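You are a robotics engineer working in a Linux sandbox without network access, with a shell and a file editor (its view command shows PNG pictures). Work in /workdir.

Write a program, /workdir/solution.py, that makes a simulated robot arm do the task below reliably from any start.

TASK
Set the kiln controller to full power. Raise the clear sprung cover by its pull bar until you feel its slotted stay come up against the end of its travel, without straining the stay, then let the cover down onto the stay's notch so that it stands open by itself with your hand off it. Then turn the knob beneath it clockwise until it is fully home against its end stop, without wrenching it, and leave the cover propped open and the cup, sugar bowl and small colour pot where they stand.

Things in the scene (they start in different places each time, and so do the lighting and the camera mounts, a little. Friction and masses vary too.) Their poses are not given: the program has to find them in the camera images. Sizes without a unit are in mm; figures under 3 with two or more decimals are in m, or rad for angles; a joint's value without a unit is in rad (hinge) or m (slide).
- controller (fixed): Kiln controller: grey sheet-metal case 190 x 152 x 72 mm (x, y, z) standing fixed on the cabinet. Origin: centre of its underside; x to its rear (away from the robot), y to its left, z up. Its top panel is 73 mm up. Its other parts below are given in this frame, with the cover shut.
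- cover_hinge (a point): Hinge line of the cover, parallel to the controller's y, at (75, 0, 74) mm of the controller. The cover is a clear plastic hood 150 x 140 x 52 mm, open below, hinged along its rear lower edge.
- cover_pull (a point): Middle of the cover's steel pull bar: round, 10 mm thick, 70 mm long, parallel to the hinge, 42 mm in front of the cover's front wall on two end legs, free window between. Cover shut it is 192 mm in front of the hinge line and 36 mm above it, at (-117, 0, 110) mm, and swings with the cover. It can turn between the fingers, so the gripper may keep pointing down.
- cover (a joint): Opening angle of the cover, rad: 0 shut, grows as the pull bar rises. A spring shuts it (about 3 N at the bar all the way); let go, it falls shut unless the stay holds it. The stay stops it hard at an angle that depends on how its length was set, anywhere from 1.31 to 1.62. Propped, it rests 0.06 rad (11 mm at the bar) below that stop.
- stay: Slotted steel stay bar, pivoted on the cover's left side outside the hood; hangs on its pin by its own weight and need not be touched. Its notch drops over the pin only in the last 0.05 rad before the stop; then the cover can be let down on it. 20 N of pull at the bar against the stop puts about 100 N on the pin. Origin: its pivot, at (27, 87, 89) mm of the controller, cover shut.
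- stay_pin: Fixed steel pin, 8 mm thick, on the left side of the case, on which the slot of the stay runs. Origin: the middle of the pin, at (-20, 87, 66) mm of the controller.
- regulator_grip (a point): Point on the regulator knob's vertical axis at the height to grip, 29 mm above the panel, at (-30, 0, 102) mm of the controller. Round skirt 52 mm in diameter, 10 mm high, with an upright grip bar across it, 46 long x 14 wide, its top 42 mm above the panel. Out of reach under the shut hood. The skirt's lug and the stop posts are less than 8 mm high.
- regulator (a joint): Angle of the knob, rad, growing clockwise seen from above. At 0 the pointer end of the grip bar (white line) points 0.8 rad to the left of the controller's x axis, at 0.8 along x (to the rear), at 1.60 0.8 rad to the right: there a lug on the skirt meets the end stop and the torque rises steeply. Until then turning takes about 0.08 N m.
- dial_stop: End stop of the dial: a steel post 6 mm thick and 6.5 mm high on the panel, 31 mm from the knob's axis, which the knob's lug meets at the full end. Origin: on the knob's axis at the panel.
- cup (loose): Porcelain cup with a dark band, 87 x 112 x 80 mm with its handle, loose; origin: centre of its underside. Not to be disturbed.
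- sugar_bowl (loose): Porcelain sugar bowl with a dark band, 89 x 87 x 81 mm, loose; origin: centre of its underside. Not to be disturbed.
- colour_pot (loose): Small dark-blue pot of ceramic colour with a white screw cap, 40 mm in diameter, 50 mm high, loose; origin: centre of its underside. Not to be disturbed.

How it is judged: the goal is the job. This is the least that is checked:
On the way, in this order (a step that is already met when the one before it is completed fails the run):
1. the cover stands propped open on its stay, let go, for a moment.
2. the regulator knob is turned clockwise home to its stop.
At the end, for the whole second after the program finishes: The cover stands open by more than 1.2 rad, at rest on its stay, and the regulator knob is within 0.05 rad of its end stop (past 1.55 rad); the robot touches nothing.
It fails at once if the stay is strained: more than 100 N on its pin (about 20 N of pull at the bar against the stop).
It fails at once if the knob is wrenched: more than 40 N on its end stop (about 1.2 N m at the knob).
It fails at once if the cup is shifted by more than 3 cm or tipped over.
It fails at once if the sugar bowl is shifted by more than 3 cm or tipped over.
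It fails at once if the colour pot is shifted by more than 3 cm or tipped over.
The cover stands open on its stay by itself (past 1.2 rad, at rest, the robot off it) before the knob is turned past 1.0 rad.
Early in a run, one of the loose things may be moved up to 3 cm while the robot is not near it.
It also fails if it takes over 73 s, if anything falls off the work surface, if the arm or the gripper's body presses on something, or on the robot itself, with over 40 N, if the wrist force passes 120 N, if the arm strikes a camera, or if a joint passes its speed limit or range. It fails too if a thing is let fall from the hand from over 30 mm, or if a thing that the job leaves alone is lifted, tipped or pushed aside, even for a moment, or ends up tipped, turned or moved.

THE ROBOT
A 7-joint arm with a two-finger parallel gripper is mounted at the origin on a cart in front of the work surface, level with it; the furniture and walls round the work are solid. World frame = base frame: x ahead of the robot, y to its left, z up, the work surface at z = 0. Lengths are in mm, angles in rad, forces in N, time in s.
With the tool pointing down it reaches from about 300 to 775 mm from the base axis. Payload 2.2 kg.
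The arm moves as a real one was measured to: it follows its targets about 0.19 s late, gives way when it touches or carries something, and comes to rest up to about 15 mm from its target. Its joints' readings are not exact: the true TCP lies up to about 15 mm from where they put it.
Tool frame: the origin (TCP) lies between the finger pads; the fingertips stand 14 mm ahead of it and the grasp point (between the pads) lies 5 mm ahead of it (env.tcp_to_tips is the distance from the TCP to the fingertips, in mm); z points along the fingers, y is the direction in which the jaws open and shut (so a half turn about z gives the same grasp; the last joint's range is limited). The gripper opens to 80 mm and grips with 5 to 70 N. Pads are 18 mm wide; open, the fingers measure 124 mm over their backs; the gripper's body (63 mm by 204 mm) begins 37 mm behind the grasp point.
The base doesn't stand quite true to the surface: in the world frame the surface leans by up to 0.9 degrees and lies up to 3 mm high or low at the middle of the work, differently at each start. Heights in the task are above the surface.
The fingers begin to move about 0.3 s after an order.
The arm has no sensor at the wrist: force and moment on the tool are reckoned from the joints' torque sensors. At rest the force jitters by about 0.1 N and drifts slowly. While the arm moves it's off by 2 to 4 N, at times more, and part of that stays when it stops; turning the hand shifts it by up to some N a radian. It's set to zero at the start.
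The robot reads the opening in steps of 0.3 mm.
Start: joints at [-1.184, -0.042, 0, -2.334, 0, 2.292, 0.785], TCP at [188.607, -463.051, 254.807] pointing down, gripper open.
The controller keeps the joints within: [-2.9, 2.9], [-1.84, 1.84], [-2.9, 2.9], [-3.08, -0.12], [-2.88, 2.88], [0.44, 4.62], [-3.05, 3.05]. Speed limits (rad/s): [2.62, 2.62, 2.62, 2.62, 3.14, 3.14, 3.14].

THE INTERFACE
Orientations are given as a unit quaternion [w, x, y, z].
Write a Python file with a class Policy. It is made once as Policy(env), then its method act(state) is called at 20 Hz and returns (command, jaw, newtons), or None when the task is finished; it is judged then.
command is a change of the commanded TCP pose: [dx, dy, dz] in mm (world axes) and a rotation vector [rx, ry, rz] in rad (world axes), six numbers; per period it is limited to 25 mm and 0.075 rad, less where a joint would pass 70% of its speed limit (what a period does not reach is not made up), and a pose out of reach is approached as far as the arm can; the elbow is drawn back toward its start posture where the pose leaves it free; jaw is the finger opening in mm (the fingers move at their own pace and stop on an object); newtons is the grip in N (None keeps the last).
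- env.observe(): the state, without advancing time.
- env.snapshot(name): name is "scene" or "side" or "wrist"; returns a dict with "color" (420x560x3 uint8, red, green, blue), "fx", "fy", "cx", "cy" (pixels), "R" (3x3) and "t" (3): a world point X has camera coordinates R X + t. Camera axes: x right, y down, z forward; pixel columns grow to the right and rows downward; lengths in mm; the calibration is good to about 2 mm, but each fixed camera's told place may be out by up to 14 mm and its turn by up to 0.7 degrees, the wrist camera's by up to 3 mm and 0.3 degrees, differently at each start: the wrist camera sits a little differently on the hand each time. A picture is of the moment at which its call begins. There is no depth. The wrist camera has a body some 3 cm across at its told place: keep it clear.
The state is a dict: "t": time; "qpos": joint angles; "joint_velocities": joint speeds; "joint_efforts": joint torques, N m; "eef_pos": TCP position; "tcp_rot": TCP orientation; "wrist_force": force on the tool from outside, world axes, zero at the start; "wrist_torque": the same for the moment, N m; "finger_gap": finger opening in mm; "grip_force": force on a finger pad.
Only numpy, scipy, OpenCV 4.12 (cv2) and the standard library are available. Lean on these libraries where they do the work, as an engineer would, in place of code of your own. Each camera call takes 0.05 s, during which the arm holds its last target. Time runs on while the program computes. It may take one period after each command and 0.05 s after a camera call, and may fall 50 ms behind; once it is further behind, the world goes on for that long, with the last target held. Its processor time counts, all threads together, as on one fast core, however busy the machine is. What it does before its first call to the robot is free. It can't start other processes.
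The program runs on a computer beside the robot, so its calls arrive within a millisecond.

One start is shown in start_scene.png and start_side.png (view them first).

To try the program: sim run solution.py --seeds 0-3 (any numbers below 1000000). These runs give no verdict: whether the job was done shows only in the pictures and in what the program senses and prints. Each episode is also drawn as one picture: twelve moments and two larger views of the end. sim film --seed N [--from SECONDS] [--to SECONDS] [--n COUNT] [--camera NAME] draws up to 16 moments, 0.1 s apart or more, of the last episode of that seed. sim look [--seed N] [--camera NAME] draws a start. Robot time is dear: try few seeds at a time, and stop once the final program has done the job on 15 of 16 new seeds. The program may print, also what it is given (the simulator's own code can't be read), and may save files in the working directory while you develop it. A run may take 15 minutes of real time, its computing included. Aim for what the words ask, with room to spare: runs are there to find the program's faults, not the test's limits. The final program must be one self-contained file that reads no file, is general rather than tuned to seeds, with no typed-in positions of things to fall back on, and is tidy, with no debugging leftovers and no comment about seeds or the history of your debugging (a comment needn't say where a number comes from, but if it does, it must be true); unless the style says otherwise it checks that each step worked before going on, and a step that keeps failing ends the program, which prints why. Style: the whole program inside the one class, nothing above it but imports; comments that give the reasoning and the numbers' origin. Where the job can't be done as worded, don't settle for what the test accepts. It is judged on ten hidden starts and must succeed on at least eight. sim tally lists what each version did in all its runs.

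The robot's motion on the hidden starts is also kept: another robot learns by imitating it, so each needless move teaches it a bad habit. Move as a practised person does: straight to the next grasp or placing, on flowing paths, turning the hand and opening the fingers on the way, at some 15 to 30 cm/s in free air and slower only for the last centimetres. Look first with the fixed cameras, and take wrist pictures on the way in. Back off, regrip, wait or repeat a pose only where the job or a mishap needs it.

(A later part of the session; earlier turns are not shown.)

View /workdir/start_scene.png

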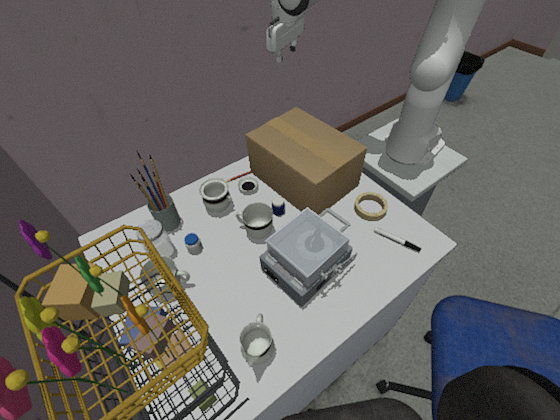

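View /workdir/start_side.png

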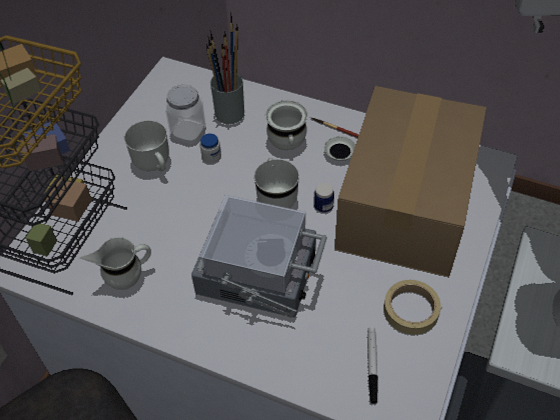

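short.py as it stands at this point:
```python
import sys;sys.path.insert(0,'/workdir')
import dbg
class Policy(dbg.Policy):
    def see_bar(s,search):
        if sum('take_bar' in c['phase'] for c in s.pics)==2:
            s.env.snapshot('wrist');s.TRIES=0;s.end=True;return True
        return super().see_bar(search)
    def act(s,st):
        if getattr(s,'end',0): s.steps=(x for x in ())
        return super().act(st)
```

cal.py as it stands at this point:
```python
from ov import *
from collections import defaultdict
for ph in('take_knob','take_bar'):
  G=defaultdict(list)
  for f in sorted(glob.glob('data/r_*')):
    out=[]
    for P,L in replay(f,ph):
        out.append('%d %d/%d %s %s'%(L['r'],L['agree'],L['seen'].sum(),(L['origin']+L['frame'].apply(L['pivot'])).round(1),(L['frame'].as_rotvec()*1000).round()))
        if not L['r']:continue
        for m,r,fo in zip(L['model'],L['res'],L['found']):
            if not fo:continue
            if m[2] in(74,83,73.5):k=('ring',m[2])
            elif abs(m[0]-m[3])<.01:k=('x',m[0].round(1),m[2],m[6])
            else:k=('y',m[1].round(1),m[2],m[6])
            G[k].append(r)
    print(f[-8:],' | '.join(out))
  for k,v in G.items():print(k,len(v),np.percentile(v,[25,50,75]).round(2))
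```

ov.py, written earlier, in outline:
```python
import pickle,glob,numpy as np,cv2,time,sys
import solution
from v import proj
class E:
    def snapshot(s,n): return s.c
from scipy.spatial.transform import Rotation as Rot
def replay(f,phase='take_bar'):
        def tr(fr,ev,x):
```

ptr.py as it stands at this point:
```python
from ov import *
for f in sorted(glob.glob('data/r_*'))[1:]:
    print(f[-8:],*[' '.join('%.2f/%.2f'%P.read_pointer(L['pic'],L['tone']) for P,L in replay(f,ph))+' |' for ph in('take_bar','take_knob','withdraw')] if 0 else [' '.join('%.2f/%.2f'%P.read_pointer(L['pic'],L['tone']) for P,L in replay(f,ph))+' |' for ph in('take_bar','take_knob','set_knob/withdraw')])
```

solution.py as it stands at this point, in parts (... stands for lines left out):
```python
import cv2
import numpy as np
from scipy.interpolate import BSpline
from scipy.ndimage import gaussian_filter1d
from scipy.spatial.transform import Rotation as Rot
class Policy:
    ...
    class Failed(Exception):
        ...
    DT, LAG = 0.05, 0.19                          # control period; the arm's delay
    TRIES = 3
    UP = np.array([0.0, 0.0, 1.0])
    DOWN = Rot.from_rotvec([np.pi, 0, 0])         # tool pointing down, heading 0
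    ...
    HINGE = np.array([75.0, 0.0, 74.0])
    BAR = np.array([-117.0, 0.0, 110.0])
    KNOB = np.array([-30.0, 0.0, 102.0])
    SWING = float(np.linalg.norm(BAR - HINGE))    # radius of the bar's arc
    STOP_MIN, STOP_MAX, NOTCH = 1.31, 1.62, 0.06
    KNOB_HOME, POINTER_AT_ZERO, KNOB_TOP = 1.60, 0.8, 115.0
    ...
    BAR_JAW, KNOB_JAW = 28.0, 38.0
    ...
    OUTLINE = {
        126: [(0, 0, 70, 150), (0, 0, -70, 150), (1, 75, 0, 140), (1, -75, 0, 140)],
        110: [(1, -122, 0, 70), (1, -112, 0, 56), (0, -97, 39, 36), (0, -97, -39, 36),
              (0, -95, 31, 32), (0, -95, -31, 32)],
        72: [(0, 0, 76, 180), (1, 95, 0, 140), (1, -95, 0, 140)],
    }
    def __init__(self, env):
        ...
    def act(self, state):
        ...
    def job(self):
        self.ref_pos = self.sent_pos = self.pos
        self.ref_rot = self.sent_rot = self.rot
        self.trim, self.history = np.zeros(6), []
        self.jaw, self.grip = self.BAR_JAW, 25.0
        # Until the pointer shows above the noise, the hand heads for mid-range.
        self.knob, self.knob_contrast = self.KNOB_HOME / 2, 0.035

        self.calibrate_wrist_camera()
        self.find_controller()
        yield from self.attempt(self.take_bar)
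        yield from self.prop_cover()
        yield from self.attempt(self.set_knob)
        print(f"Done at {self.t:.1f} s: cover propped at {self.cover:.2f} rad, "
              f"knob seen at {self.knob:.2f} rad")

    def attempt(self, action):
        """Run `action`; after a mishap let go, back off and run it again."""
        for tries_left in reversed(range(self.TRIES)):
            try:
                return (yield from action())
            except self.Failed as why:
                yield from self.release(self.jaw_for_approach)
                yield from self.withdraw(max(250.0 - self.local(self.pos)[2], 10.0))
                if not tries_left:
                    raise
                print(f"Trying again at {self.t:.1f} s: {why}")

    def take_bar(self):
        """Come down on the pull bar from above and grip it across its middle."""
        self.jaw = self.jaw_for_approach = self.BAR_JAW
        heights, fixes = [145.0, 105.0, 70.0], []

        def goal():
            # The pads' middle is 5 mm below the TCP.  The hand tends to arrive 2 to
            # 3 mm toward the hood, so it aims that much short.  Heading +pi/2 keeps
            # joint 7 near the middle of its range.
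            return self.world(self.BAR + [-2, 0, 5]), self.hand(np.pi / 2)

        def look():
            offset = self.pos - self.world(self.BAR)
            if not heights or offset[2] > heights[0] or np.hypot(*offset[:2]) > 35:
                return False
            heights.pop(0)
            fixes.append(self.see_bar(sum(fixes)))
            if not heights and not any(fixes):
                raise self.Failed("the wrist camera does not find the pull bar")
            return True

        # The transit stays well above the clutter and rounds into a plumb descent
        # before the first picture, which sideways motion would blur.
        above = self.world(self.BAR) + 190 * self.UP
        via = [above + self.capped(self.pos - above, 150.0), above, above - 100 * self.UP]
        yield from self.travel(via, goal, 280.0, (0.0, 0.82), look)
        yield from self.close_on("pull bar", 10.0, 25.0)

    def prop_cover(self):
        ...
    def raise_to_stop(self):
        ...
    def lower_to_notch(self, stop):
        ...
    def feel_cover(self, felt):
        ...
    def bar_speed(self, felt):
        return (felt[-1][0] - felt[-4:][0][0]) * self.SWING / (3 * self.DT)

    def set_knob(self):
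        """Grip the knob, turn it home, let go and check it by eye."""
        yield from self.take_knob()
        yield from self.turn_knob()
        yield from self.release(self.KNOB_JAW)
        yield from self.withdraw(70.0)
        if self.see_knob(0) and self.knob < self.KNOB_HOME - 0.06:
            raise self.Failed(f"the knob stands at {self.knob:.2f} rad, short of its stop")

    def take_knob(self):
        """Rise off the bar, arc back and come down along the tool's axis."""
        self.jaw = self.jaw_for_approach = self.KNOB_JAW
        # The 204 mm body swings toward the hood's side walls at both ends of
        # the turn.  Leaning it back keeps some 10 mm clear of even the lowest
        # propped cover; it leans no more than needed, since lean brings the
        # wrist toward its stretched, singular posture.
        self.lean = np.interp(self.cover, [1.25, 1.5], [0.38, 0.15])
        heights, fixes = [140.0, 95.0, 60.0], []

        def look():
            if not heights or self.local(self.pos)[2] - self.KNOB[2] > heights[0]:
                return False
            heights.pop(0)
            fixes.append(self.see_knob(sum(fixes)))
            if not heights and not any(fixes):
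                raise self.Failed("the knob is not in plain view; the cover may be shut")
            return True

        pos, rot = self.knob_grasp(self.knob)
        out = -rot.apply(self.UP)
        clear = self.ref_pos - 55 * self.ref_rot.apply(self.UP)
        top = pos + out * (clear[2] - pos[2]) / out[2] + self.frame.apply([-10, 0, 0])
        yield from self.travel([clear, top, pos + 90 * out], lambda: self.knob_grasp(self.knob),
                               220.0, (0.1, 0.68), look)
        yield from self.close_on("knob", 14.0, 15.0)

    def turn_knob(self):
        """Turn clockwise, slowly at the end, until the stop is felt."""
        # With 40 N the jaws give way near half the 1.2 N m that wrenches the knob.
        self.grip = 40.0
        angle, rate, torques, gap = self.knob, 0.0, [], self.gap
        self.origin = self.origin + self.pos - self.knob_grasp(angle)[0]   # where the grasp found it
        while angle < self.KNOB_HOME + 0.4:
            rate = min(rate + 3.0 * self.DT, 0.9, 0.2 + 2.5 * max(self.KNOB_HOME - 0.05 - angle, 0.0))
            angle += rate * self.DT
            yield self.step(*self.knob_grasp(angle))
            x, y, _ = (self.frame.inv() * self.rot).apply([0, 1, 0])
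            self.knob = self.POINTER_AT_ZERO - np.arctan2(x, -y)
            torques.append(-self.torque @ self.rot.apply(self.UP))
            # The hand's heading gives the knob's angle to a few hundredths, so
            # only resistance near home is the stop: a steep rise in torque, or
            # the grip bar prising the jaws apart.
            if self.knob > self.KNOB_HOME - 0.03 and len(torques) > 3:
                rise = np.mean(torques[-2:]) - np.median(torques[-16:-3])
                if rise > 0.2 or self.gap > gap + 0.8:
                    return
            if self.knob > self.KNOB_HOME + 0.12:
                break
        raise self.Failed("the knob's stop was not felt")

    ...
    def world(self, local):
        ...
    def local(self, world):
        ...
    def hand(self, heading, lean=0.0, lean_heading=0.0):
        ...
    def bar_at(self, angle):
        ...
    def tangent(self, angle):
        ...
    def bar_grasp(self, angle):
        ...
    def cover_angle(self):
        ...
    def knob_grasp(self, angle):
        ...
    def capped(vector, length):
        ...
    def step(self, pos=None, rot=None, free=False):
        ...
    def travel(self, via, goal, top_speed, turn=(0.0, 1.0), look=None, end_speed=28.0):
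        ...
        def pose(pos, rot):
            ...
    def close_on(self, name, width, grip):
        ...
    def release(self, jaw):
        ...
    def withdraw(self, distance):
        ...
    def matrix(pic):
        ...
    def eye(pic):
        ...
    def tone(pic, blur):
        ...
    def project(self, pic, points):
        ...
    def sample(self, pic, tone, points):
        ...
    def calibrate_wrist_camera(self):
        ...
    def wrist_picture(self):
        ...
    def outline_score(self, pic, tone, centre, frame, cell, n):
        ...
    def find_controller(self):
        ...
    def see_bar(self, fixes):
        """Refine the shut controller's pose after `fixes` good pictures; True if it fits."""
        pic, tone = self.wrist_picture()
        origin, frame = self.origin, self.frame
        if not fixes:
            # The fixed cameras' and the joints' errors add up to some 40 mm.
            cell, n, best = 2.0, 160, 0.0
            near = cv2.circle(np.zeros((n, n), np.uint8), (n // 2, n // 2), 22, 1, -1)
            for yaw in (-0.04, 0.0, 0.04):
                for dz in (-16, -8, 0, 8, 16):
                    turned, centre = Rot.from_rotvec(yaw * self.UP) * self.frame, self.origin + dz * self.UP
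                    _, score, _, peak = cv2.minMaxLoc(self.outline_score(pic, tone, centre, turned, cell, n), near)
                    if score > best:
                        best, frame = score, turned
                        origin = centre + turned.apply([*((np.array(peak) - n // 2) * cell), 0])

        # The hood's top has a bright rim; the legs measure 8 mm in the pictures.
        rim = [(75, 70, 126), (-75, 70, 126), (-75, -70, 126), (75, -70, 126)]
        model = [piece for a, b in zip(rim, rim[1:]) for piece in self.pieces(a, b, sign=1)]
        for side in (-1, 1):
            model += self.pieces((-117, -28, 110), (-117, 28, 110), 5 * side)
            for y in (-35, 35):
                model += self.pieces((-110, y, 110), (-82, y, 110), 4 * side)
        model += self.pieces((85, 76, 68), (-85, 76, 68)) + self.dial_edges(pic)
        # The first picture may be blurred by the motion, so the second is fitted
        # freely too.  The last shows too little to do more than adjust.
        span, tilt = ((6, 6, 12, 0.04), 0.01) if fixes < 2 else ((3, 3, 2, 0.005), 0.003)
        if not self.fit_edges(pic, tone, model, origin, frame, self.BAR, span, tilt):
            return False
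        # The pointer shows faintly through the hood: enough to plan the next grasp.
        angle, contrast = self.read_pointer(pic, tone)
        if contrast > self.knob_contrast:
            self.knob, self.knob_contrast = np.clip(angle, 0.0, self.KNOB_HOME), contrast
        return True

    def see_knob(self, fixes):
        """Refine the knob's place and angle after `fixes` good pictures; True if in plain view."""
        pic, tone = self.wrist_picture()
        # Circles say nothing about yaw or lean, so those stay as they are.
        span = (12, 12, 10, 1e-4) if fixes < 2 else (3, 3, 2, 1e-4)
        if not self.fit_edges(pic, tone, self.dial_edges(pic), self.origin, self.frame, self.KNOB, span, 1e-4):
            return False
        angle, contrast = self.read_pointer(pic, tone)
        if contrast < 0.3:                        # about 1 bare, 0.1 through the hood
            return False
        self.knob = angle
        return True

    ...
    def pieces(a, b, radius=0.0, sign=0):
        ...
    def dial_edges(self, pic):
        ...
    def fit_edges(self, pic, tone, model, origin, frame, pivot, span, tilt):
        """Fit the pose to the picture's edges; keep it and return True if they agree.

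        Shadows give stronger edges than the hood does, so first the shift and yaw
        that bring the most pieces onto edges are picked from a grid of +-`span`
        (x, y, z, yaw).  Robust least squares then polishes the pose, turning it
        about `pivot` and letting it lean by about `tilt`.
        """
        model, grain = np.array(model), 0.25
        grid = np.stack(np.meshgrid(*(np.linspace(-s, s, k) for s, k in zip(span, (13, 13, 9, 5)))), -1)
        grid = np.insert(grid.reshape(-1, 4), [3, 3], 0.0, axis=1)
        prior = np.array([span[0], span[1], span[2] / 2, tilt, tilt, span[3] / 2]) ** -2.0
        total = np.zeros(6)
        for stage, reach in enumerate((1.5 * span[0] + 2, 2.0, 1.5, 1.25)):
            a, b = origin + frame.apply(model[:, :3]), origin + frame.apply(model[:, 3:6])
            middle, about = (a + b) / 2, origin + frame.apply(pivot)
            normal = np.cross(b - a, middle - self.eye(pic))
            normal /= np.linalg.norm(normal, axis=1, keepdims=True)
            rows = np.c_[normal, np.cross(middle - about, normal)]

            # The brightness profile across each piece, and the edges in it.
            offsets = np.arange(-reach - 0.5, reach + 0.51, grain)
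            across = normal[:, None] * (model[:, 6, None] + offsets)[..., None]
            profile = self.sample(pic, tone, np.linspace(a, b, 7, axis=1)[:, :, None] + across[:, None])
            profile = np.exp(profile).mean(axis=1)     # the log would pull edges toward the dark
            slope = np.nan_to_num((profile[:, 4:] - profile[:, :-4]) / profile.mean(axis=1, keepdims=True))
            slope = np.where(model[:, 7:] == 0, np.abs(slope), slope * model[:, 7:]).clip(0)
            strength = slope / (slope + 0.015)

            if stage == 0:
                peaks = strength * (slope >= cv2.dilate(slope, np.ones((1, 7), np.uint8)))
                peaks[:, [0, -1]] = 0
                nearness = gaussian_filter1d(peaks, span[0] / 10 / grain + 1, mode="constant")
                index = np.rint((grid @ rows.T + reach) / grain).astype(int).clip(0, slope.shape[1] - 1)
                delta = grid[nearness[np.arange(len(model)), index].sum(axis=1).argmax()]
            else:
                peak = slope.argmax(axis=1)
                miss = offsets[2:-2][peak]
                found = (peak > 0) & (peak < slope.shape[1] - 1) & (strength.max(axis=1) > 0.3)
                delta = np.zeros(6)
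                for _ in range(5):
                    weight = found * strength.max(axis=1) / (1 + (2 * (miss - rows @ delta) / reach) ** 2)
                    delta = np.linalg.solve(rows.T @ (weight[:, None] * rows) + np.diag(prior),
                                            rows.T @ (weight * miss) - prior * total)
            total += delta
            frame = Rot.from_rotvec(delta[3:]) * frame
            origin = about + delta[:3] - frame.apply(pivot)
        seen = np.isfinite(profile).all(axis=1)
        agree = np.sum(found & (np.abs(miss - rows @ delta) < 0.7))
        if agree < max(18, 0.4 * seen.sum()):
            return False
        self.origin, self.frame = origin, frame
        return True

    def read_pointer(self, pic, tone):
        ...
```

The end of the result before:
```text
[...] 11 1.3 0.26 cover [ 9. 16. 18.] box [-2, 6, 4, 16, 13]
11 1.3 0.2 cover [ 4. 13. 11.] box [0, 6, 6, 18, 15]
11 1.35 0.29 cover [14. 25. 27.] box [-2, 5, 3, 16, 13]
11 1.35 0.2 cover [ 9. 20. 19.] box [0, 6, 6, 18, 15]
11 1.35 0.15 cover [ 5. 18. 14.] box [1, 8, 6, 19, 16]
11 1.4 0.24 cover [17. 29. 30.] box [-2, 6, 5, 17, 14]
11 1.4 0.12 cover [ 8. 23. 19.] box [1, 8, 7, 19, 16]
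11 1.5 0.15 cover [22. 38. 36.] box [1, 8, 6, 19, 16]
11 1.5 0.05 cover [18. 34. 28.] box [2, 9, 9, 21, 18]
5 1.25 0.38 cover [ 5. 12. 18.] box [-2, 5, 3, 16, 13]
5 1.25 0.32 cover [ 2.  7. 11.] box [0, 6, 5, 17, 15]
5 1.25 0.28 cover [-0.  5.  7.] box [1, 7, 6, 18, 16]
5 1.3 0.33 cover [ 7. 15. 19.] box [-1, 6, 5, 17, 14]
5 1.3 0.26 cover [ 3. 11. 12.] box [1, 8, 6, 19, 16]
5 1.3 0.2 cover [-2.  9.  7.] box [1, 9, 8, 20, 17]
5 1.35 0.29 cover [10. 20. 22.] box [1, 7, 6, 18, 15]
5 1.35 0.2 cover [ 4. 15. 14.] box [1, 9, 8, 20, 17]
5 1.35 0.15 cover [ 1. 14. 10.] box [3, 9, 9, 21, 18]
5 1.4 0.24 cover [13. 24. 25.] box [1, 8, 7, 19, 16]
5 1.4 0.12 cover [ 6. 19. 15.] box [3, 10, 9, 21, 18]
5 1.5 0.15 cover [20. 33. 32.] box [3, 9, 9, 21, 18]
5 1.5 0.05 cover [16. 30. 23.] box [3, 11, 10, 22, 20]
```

```bash
cd /workdir; python3 - <<'E'
s=open('solution.py').read()
def R(a,b):
    global s
    assert s.count(a)==1,a;s=s.replace(a,b)
R("self.attempt(self.take_bar)","self.attempt(self.take_bar, self.BAR_JAW)")
R("self.attempt(self.set_knob)","self.attempt(self.set_knob, self.KNOB_JAW)")
R('''def attempt(self, action):
        """Run `action`; after a mishap let go, back off and run it again."""''','''def attempt(self, action, jaw):
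        """Run `action`; after a mishap open to `jaw`, back off and run it again."""''')
R("self.release(self.jaw_for_approach)","self.release(jaw)")
R("        self.jaw = self.jaw_for_approach = self.BAR_JAW\n","")
R("        self.jaw = self.jaw_for_approach = self.KNOB_JAW\n","")
R('''        print(f"Done at {self.t:.1f} s: cover propped at {self.cover:.2f} rad, "
              f"knob seen at {self.knob:.2f} rad")''','''        print(f"Done at {self.t:.1f} s: cover propped at {self.cover:.2f} rad, knob at {self.knob:.2f} rad")''')
R('''        if self.see_knob(0) and self.knob < self.KNOB_HOME - 0.06:
''','''        if not self.see_knob(0):
            print("The knob's stop was felt, but the camera could not confirm it.")
        elif self.knob < self.KNOB_HOME - 0.05:
''')
R('''        # With 40 N the jaws give way near half the 1.2 N m that wrenches the knob.
''','''        # A firm grip makes the stop show sharply, yet 40 N across 18 mm pads is
        # prised open by about 0.7 N m, short of the 1.2 N m that wrenches the knob.
''')
R("return (felt[-1][0] - felt[-4:][0][0]) * self.SWING / (3 * self.DT)",'''"""The bar's speed toward open over the last three periods."""
        return (felt[-1][0] - felt[-4:][0][0]) * self.SWING / (3 * self.DT)''')
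open('solution.py','w').write(s)
E
sim run solution.py --seeds 100-107
```

```text
seed 100: ran (19.52 s, 0.17 s of it while the program computed)
  peaks (forces smoothed over 0.04 s; joint_speed as a share of its limit): {'wrist_N': 9.71, 'joint_speed': 0.45}
  printed:
    Done at 18.2 s: cover propped at 1.55 rad, knob at 1.60 rad
seed 101: ran (18.09 s, 0.09 s of it while the program computed)
  peaks (forces smoothed over 0.04 s; joint_speed as a share of its limit): {'wrist_N': 9.73, 'joint_speed': 0.39}
  printed:
    Done at 16.7 s: cover propped at 1.35 rad, knob at 1.60 rad
seed 102: ran (18.96 s, 0.26 s of it while the program computed)
  peaks (forces smoothed over 0.04 s; joint_speed as a share of its limit): {'wrist_N': 9.74, 'joint_speed': 0.41}
  printed:
    Done at 17.6 s: cover propped at 1.46 rad, knob at 1.61 rad
seed 103: ran (19.37 s, 0.17 s of it while the program computed)
  peaks (forces smoothed over 0.04 s; joint_speed as a share of its limit): {'wrist_N': 9.08, 'joint_speed': 0.36}
  printed:
    Done at 18.0 s: cover propped at 1.51 rad, knob at 1.61 rad
seed 104: ran (18.34 s, 0.19 s of it while the program computed)
  peaks (forces smoothed over 0.04 s; joint_speed as a share of its limit): {'wrist_N': 9.25, 'joint_speed': 0.42}
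  printed:
    Done at 17.0 s: cover propped at 1.37 rad, knob at 1.61 rad
seed 105: ran (18.6 s, 0.25 s of it while the program computed)
  peaks (forces smoothed over 0.04 s; joint_speed as a share of its limit): {'wrist_N': 9.71, 'joint_speed': 0.37}
  printed:
    Done at 17.2 s: cover propped at 1.38 rad, knob at 1.59 rad
seed 106: ran (19.55 s, 0.2 s of it while the program computed)
  peaks (forces smoothed over 0.04 s; joint_speed as a share of its limit): {'wrist_N': 9.4, 'joint_speed': 0.37}
  printed:
    Done at 18.2 s: cover propped at 1.53 rad, knob at 1.61 rad
seed 107: ran (18.67 s, 0.07 s of it while the program computed)
  peaks (forces smoothed over 0.04 s; joint_speed as a share of its limit): {'wrist_N': 9.69, 'joint_speed': 0.37}
  printed:
    Done at 17.3 s: cover propped at 1.40 rad, knob at 1.61 rad
seed 100 drawn, picture: /workdir/pics/film_37_100.png
seed 101 drawn, picture: /workdir/pics/film_37_101.png
seed 102 drawn, picture: /workdir/pics/film_37_102.png
seed 103 drawn, picture: /workdir/pics/film_37_103.png
seed 104 drawn, picture: /workdir/pics/film_37_104.png
seed 105 drawn, picture: /workdir/pics/film_37_105.png
seed 106 drawn, picture: /workdir/pics/film_37_106.png
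seed 107 drawn, picture: /workdir/pics/film_37_107.png
8 run
```

```bash
cd /workdir; sim run solution.py --seeds 108-115 | grep -v drawn; python3 - <<'E'
import cv2,glob,numpy as np
for name,rng in(('za',range(100,108)),('zb',range(108,116))):
    ims=[cv2.resize(cv2.imread(glob.glob('pics/film_*_%d.png'%s)[0])[675:],None,fx=.75,fy=.75,interpolation=cv2.INTER_AREA) for s in rng]
    cv2.imwrite('pics/%s.png'%name,np.vstack([np.hstack(ims[i:i+2]) for i in range(0,8,2)]))
E
sim tally
```

View /workdir/pics/za.png

View /workdir/pics/zb.png

```text
seed 108: ran (17.92 s, 0.07 s of it while the program computed)
  peaks (forces smoothed over 0.04 s; joint_speed as a share of its limit): {'wrist_N': 11.76, 'joint_speed': 0.4}
  printed:
    Done at 16.6 s: cover propped at 1.32 rad, knob at 1.61 rad
seed 109: ran (21.66 s, 0.06 s of it while the program computed)
  peaks (forces smoothed over 0.04 s; joint_speed as a share of its limit): {'wrist_N': 15.32, 'joint_speed': 0.39}
  printed:
    Trying again at 5.6 s: the hand bumped into something
    Done at 20.3 s: cover propped at 1.43 rad, knob at 1.60 rad
seed 110: ran (18.07 s, 0.07 s of it while the program computed)
  peaks (forces smoothed over 0.04 s; joint_speed as a share of its limit): {'wrist_N': 10.02, 'joint_speed': 0.39}
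  printed:
    Done at 16.7 s: cover propped at 1.33 rad, knob at 1.59 rad
seed 111: ran (18.93 s, 0.08 s of it while the program computed)
  peaks (forces smoothed over 0.04 s; joint_speed as a share of its limit): {'wrist_N': 9.24, 'joint_speed': 0.35}
  printed:
    Done at 17.6 s: cover propped at 1.49 rad, knob at 1.58 rad
seed 112: ran (17.74 s, 0.09 s of it while the program computed)
  peaks (forces smoothed over 0.04 s; joint_speed as a share of its limit): {'wrist_N': 9.65, 'joint_speed': 0.43}
  printed:
    Done at 16.4 s: cover propped at 1.30 rad, knob at 1.60 rad
seed 113: ran (18.35 s, 0.2 s of it while the program computed)
  peaks (forces smoothed over 0.04 s; joint_speed as a share of its limit): {'wrist_N': 9.09, 'joint_speed': 0.4}
  printed:
    Done at 17.0 s: cover propped at 1.40 rad, knob at 1.58 rad
seed 114: ran (18.78 s, 0.13 s of it while the program computed)
  peaks (forces smoothed over 0.04 s; joint_speed as a share of its limit): {'wrist_N': 9.16, 'joint_speed': 0.39}
  printed:
    Done at 17.4 s: cover propped at 1.43 rad, knob at 1.61 rad
seed 115: ran (17.96 s, 0.16 s of it while the program computed)
  peaks (forces smoothed over 0.04 s; joint_speed as a share of its limit): {'wrist_N': 10.0, 'joint_speed': 0.4}
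  printed:
    Done at 16.6 s: cover propped at 1.28 rad, knob at 1.61 rad
8 run
version 1, probe0.py: 2 runs, on seeds 0-1; peak wrist force 0 N, highest fall 0 mm, largest shift of a thing to be left alone 0 mm
version 2, probe0.py: 6 runs, on seeds 2-7; peak wrist force 0 N, highest fall 0 mm, largest shift of a thing to be left alone 0 mm
version 3, probe1.py: 1 runs, on seeds 1; peak wrist force 1 N, highest fall 0 mm, largest shift of a thing to be left alone 0 mm
version 4, dbg.py: 1 runs, on seeds 1; peak wrist force 13 N, highest fall 0 mm, largest shift of a thing to be left alone 0 mm
version 5, dbg.py: 8 runs, on seeds 2-5,7,11,15; peak wrist force 13 N, highest fall 0 mm, largest shift of a thing to be left alone 0 mm
version 6, short.py: 10 runs, on seeds 6-15; peak wrist force 2 N, highest fall 0 mm, largest shift of a thing to be left alone 0 mm
version 7, fault.py: 1 runs, on seeds 4; peak wrist force 11 N, highest fall 0 mm, largest shift of a thing to be left alone 0 mm
version 8, solution.py as it stands: 16 runs, on seeds 100-115; peak wrist force 15 N, highest fall 0 mm, largest shift of a thing to be left alone 0 mm
```

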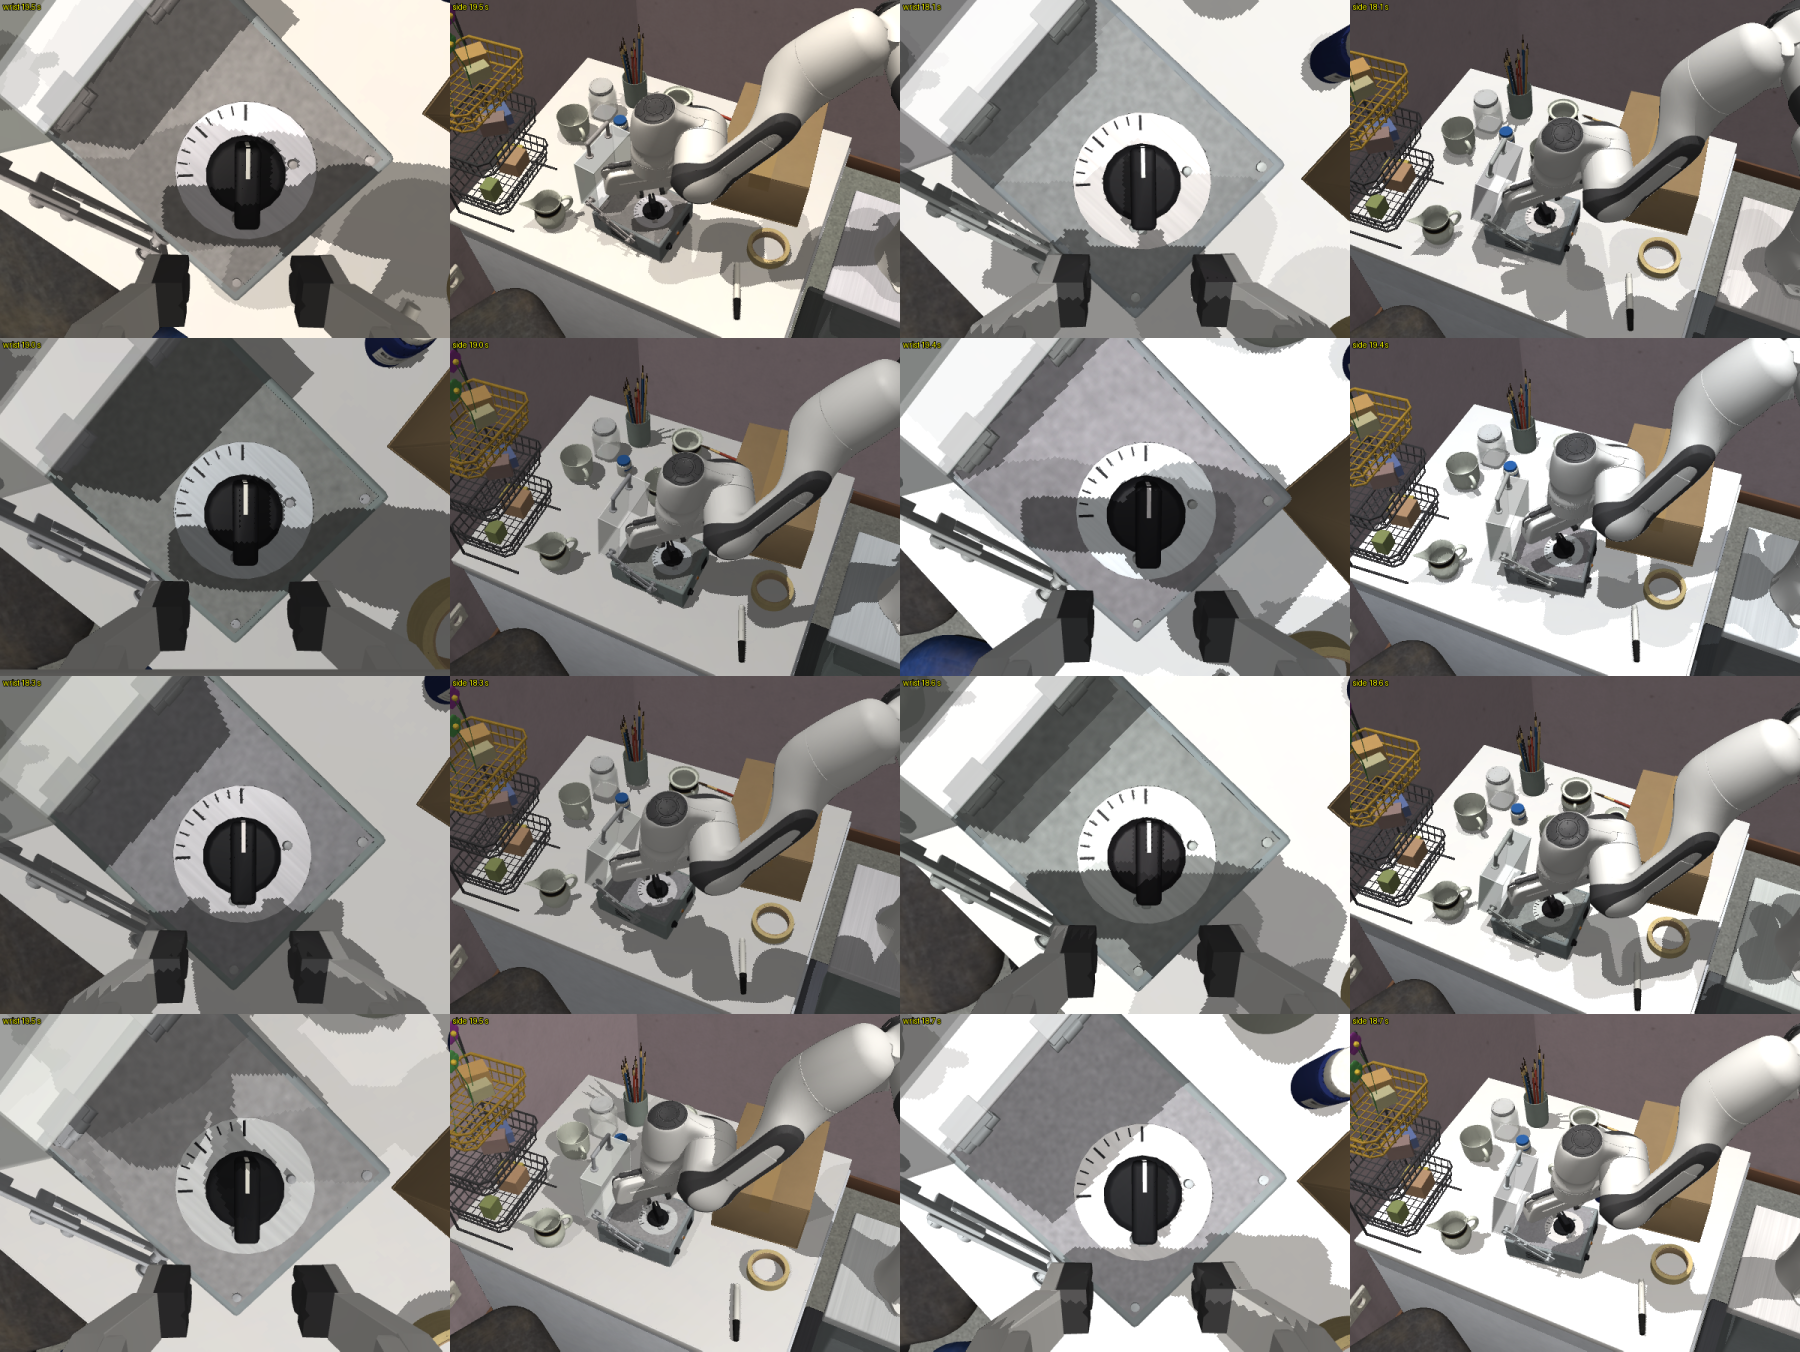

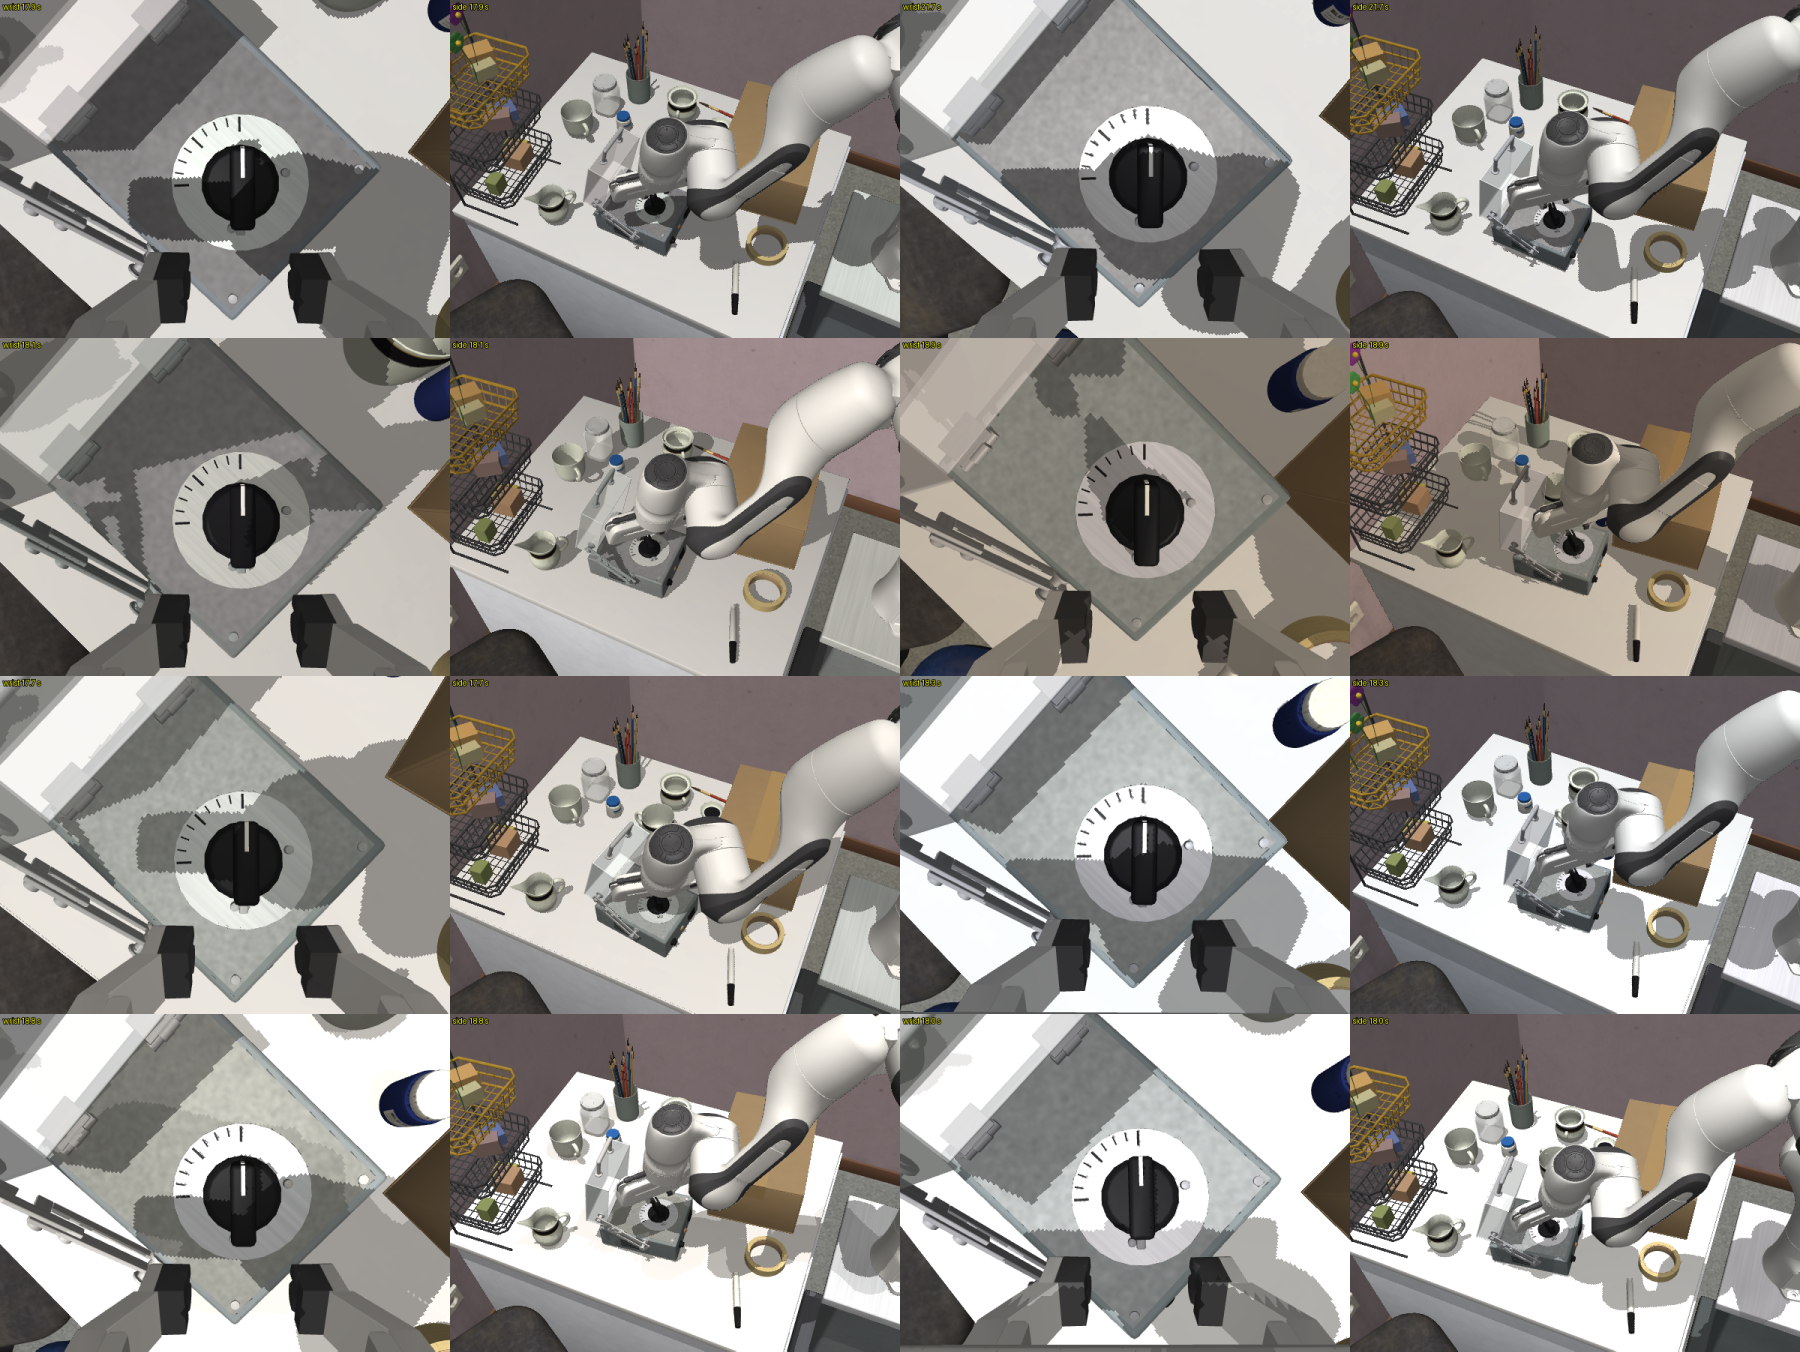

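```bash
cd /workdir; sim run short.py --seeds 109 | grep -v drawn; f=$(ls data/r_* | tail -1); python3 ov.py $f; python3 cal.py | grep "pkl ." | tail -1
```

View /workdir/pics/z.png

```text
seed 109: ran (5.27 s, 0.12 s of it while the program computed)
  peaks (forces smoothed over 0.04 s; joint_speed as a share of its limit): {'wrist_N': 2.25, 'joint_speed': 0.26}
  printed:
     mount 1.5 coarse [466. 201. 110.] -0.06
     fit 3.47 True 38 86 [487.3 170.8  98. ] [-0.007 -0.001 -0.035] ptr 0.67 0.03
     fit 3.77 False 18 55 [487.3 170.8  98. ] [-0.007 -0.001 -0.035]
    /workdir/data/r_1799215361_2460.pkl
1 run
2460.pkl 1 38/86 [487.3 170.8  98. ] [ -7.  -1. -35.] | 0 18/55 [485.9 166.2  99.2] [ -6.  -2. -37.] | 0 16/53 [488.3 167.3  93.5] [ -9.   2. -43.]
```

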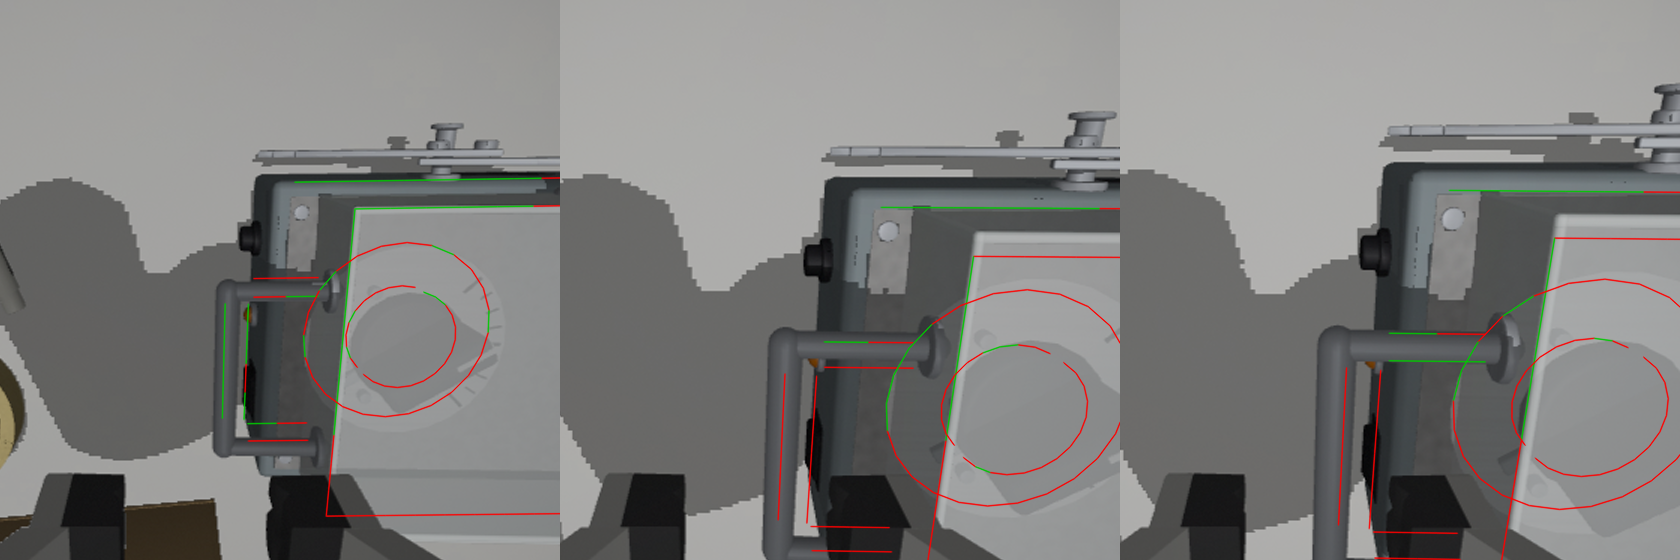

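```bash
cd /workdir; python3 - <<'E'
s=open('solution.py').read()
def R(a,b):
    global s
    assert s.count(a)==1,a;s=s.replace(a,b)
a=s.index("        origin, frame = self.origin, self.frame\n        if not fixes:");b=s.index("        # The hood's top has a bright rim")
s=s[:a]+s[b:]
R('''        if not self.fit_edges(pic, tone, model, origin, frame, self.BAR, span, tilt):
            return False
''','''
        def fit(origin, frame):
            return self.fit_edges(pic, tone, model, origin, frame, self.BAR, span, tilt)

        # Without a pose that this picture bears out well, search afresh.
        fits = [fit(self.origin, self.frame)] if fixes else []
        if not fixes or (fixes == 1 and fits[0][0] < 0.5):
            fits += [fit(*pose) for pose in self.candidates(pic, tone)]
        if not self.adopt(*max(fits, key=lambda f: f[0])):
            return False
''')
R('''    def see_knob(self, fixes):''','''    def candidates(self, pic, tone):
        """Yield the outline's best pose at each of three heights.

        The fixed cameras' and the joints' errors add up to some 40 mm.  The outline
        alone tells height poorly, so the edge fit chooses among the three.
        """
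        cell, n = 2.0, 160
        near = cv2.circle(np.zeros((n, n), np.uint8), (n // 2, n // 2), 22, 1, -1)
        for dz in (-10, 0, 10):
            centre, poses = self.origin + dz * self.UP, []
            for yaw in (-0.03, 0.03):
                frame = Rot.from_rotvec(yaw * self.UP) * self.frame
                _, score, _, peak = cv2.minMaxLoc(self.outline_score(pic, tone, centre, frame, cell, n), near)
                poses.append((score, centre + frame.apply([*((np.array(peak) - n // 2) * cell), 0]), frame))
            yield max(poses, key=lambda pose: pose[0])[1:]

    def adopt(self, share, origin, frame):
        """Take a fitted pose if enough of its edges were found (usually 60 to 95%)."""
        if share < 0.45:
            return False
        self.origin, self.frame = origin, frame
        return True

    def see_knob(self, fixes):''')
R('''        if not self.fit_edges(pic, tone, self.dial_edges(pic), self.origin, self.frame, self.KNOB, span, 1e-4):
''','''        fit = self.fit_edges(pic, tone, self.dial_edges(pic), self.origin, self.frame, self.KNOB, span, 1e-4)
        if not self.adopt(*fit):
''')
R("Fit the pose to the picture's edges; keep it and return True if they agree.","Fit a pose to the picture; return (share of pieces on an edge, origin, frame).")
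R('''        if agree < max(18, 0.4 * seen.sum()):
            return False
        self.origin, self.frame = origin, frame
        return True
''','''        return agree / max(seen.sum(), 36), origin, frame      # a few pieces prove nothing
''')
R('''            if not heights and not any(fixes):
                raise self.Failed("the wrist camera does not''','''            if not heights and not any(fixes[1:]):    # the first, most distant, is not enough
                raise self.Failed("the wrist camera does not''')
open('solution.py','w').write(s)
E
cat > rep.py <<'E'
from ov import *
def run(f,phase,jit=None):
    log,pics=pickle.load(open(f,'rb'));e=E();P=solution.Policy(e);st=log[0];out=[]
    if pics[0]['name']!='wrist':return out
    def put(st):P.pos=st['eef_pos'];P.rot=Rot.from_quat(st['tcp_rot'],scalar_first=True);P.gap=st['finger_gap']
    put(st);e.c=pics[0];P.calibrate_wrist_camera();P.knob_contrast=0;n=0;S=[];ad=P.adopt;P.adopt=lambda *a:(S.append(a[0]),ad(*a))[1]
    for i,c in enumerate([c for c in pics[3:] if phase in c['phase']][:3]):
        e.c=c;put(min(log,key=lambda l:abs(l['t']-c['time'])))
        if i==0:
            P.origin,P.frame=c['origin'],c['frame']
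            if jit is not None:P.origin=P.origin+jit[:3];P.frame=Rot.from_rotvec([0,0,jit[3]])*P.frame
        t=time.process_time();r=P.see_bar(n) if phase=='take_bar' else P.see_knob(n);n+=r
        out.append((r,S[-1],P.world(P.BAR),time.process_time()-t))
    return out
rng=np.random.default_rng(0)
for f in sorted(glob.glob('data/r_*'))[1:]:
    o=run(f,'take_bar');J=[run(f,'take_bar',rng.uniform(-1,1,4)*[8,8,6,.02]) for _ in range(5)]
    print(f[-8:],' | '.join('%d %.2f z%.1f %dms'%(r,s,p[2],t*1e3) for r,s,p,t in o),'jitter err',np.array([np.linalg.norm(j[-1][2]-o[-1][2]) for j in J]).round(1),[sum(x[0] for x in j) for j in J],'knob',[round(float(x[1]),2) for x in run(f,'take_knob')+run(f,'set_knob/withdraw')])
E
OMP_NUM_THREADS=1 OPENBLAS_NUM_THREADS=1 python3 rep.py
```

```text
1442.pkl 1 0.71 z112.6 118ms | 1 0.81 z113.6 36ms | 1 0.73 z113.4 34ms jitter err [0.  0.  0.  0.1 0.1] [3, 3, 3, 3, 3] knob [0.96, 0.96, 0.9, 0.75]
1443.pkl 1 0.72 z114.9 98ms | 1 0.72 z114.3 37ms | 1 0.73 z114.1 31ms jitter err [0.1 0.6 0.1 0.  0.1] [3, 3, 3, 3, 3] knob [0.98, 0.98, 0.9, 0.81]
1444.pkl 1 0.84 z116.2 147ms | 1 0.74 z116.3 42ms | 1 0.78 z116.1 41ms jitter err [0.1 0.3 0.  0.1 0.1] [3, 3, 3, 3, 3] knob [0.96, 0.96, 0.98, 0.86]
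1441.pkl 1 0.67 z116.4 122ms | 1 0.63 z115.4 35ms | 1 0.64 z115.4 33ms jitter err [0.5 0.4 0.2 0.1 0.4] [3, 3, 3, 3, 3] knob [0.96, 0.98, 0.98, 0.83]
1608.pkl 1 0.80 z121.4 145ms | 1 0.78 z121.5 48ms | 1 0.71 z121.1 43ms jitter err [0.3 0.4 0.2 0.2 0.3] [3, 3, 3, 3, 3] knob []
1611.pkl 1 0.66 z120.4 99ms | 1 0.68 z118.6 26ms | 1 0.69 z118.5 28ms jitter err [0.6 0.3 0.2 1.1 0.1] [3, 3, 3, 3, 3] knob []
1615.pkl 1 0.73 z118.8 106ms | 1 0.67 z115.8 27ms | 1 0.62 z115.5 24ms jitter err [0.4 0.8 1.2 1.3 0.2] [3, 3, 3, 3, 3] knob []
1612.pkl 1 0.69 z114.7 101ms | 1 0.81 z115.4 27ms | 1 0.74 z115.0 32ms jitter err [0.5 0.2 0.1 0.5 0.1] [3, 3, 3, 3, 3] knob []
1641.pkl 1 0.76 z118.9 144ms | 1 0.70 z117.3 44ms | 1 0.64 z117.0 38ms jitter err [0.2 0.6 0.5 0.2 0.3] [3, 3, 3, 3, 3] knob []
1644.pkl 1 0.49 z108.3 102ms | 1 0.74 z109.7 33ms | 1 0.66 z109.5 32ms jitter err [0.3 0.3 0.3 0.4 2.2] [3, 3, 3, 3, 3] knob []
1652.pkl 1 0.78 z118.1 133ms | 1 0.79 z117.0 46ms | 1 0.68 z116.7 43ms jitter err [0.2 0.2 0.1 0.1 0.1] [3, 3, 3, 3, 3] knob []
1660.pkl 1 0.74 z118.4 111ms | 1 0.75 z118.4 28ms | 1 0.76 z118.1 33ms jitter err [0.  0.1 0.1 0.1 0.1] [3, 3, 3, 3, 3] knob []
1673.pkl 1 0.81 z115.6 95ms | 1 0.82 z116.0 32ms | 1 0.71 z115.6 30ms jitter err [0.1 0.1 0.2 0.2 0.2] [3, 3, 3, 3, 3] knob []
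1681.pkl 0 0.43 z110.0 97ms | 1 0.51 z112.8 89ms | 1 0.67 z112.7 29ms jitter err [0.6 1.2 0.2 1.  0.2] [2, 2, 2, 3, 2] knob []
1913.pkl 1 0.67 z111.5 104ms | 1 0.81 z109.4 33ms | 1 0.66 z109.3 27ms jitter err [0.2 1.  0.  0.2 0.1] [3, 3, 3, 3, 3] knob [0.96, 0.96, 0.93, 0.83]
1916.pkl 1 0.76 z119.0 74ms | 1 0.70 z118.4 25ms | 1 0.68 z118.3 24ms jitter err [0.8 0.6 0.5 0.2 0.5] [3, 3, 3, 3, 3] knob [0.96, 0.92, 0.98, 0.83]
1918.pkl 1 0.77 z115.2 76ms | 1 0.68 z116.2 23ms | 1 0.62 z115.9 24ms jitter err [0.2 0.4 0.2 0.3 0.8] [3, 3, 3, 3, 3] knob [0.96, 0.98, 0.98, 0.92]
1915.pkl 1 0.52 z118.0 91ms | 1 0.51 z113.7 28ms | 1 0.60 z114.2 27ms jitter err [0.9 0.9 0.1 0.2 0.6] [3, 3, 3, 3, 3] knob [0.96, 0.98, 0.88, 0.86]
2006.pkl 1 0.85 z116.6 94ms | 1 0.77 z116.2 36ms | 1 0.74 z115.8 26ms jitter err [0.1 0.2 0.2 0.2 0. ] [3, 3, 3, 3, 3] knob [0.96, 0.96, 0.93, 0.81, 0.89]
2460.pkl 1 0.65 z119.8 107ms | 1 0.58 z118.1 32ms | 1 0.61 z117.9 24ms jitter err [0.4 0.3 0.5 0.3 0.3] [3, 3, 3, 3, 3] knob []
```

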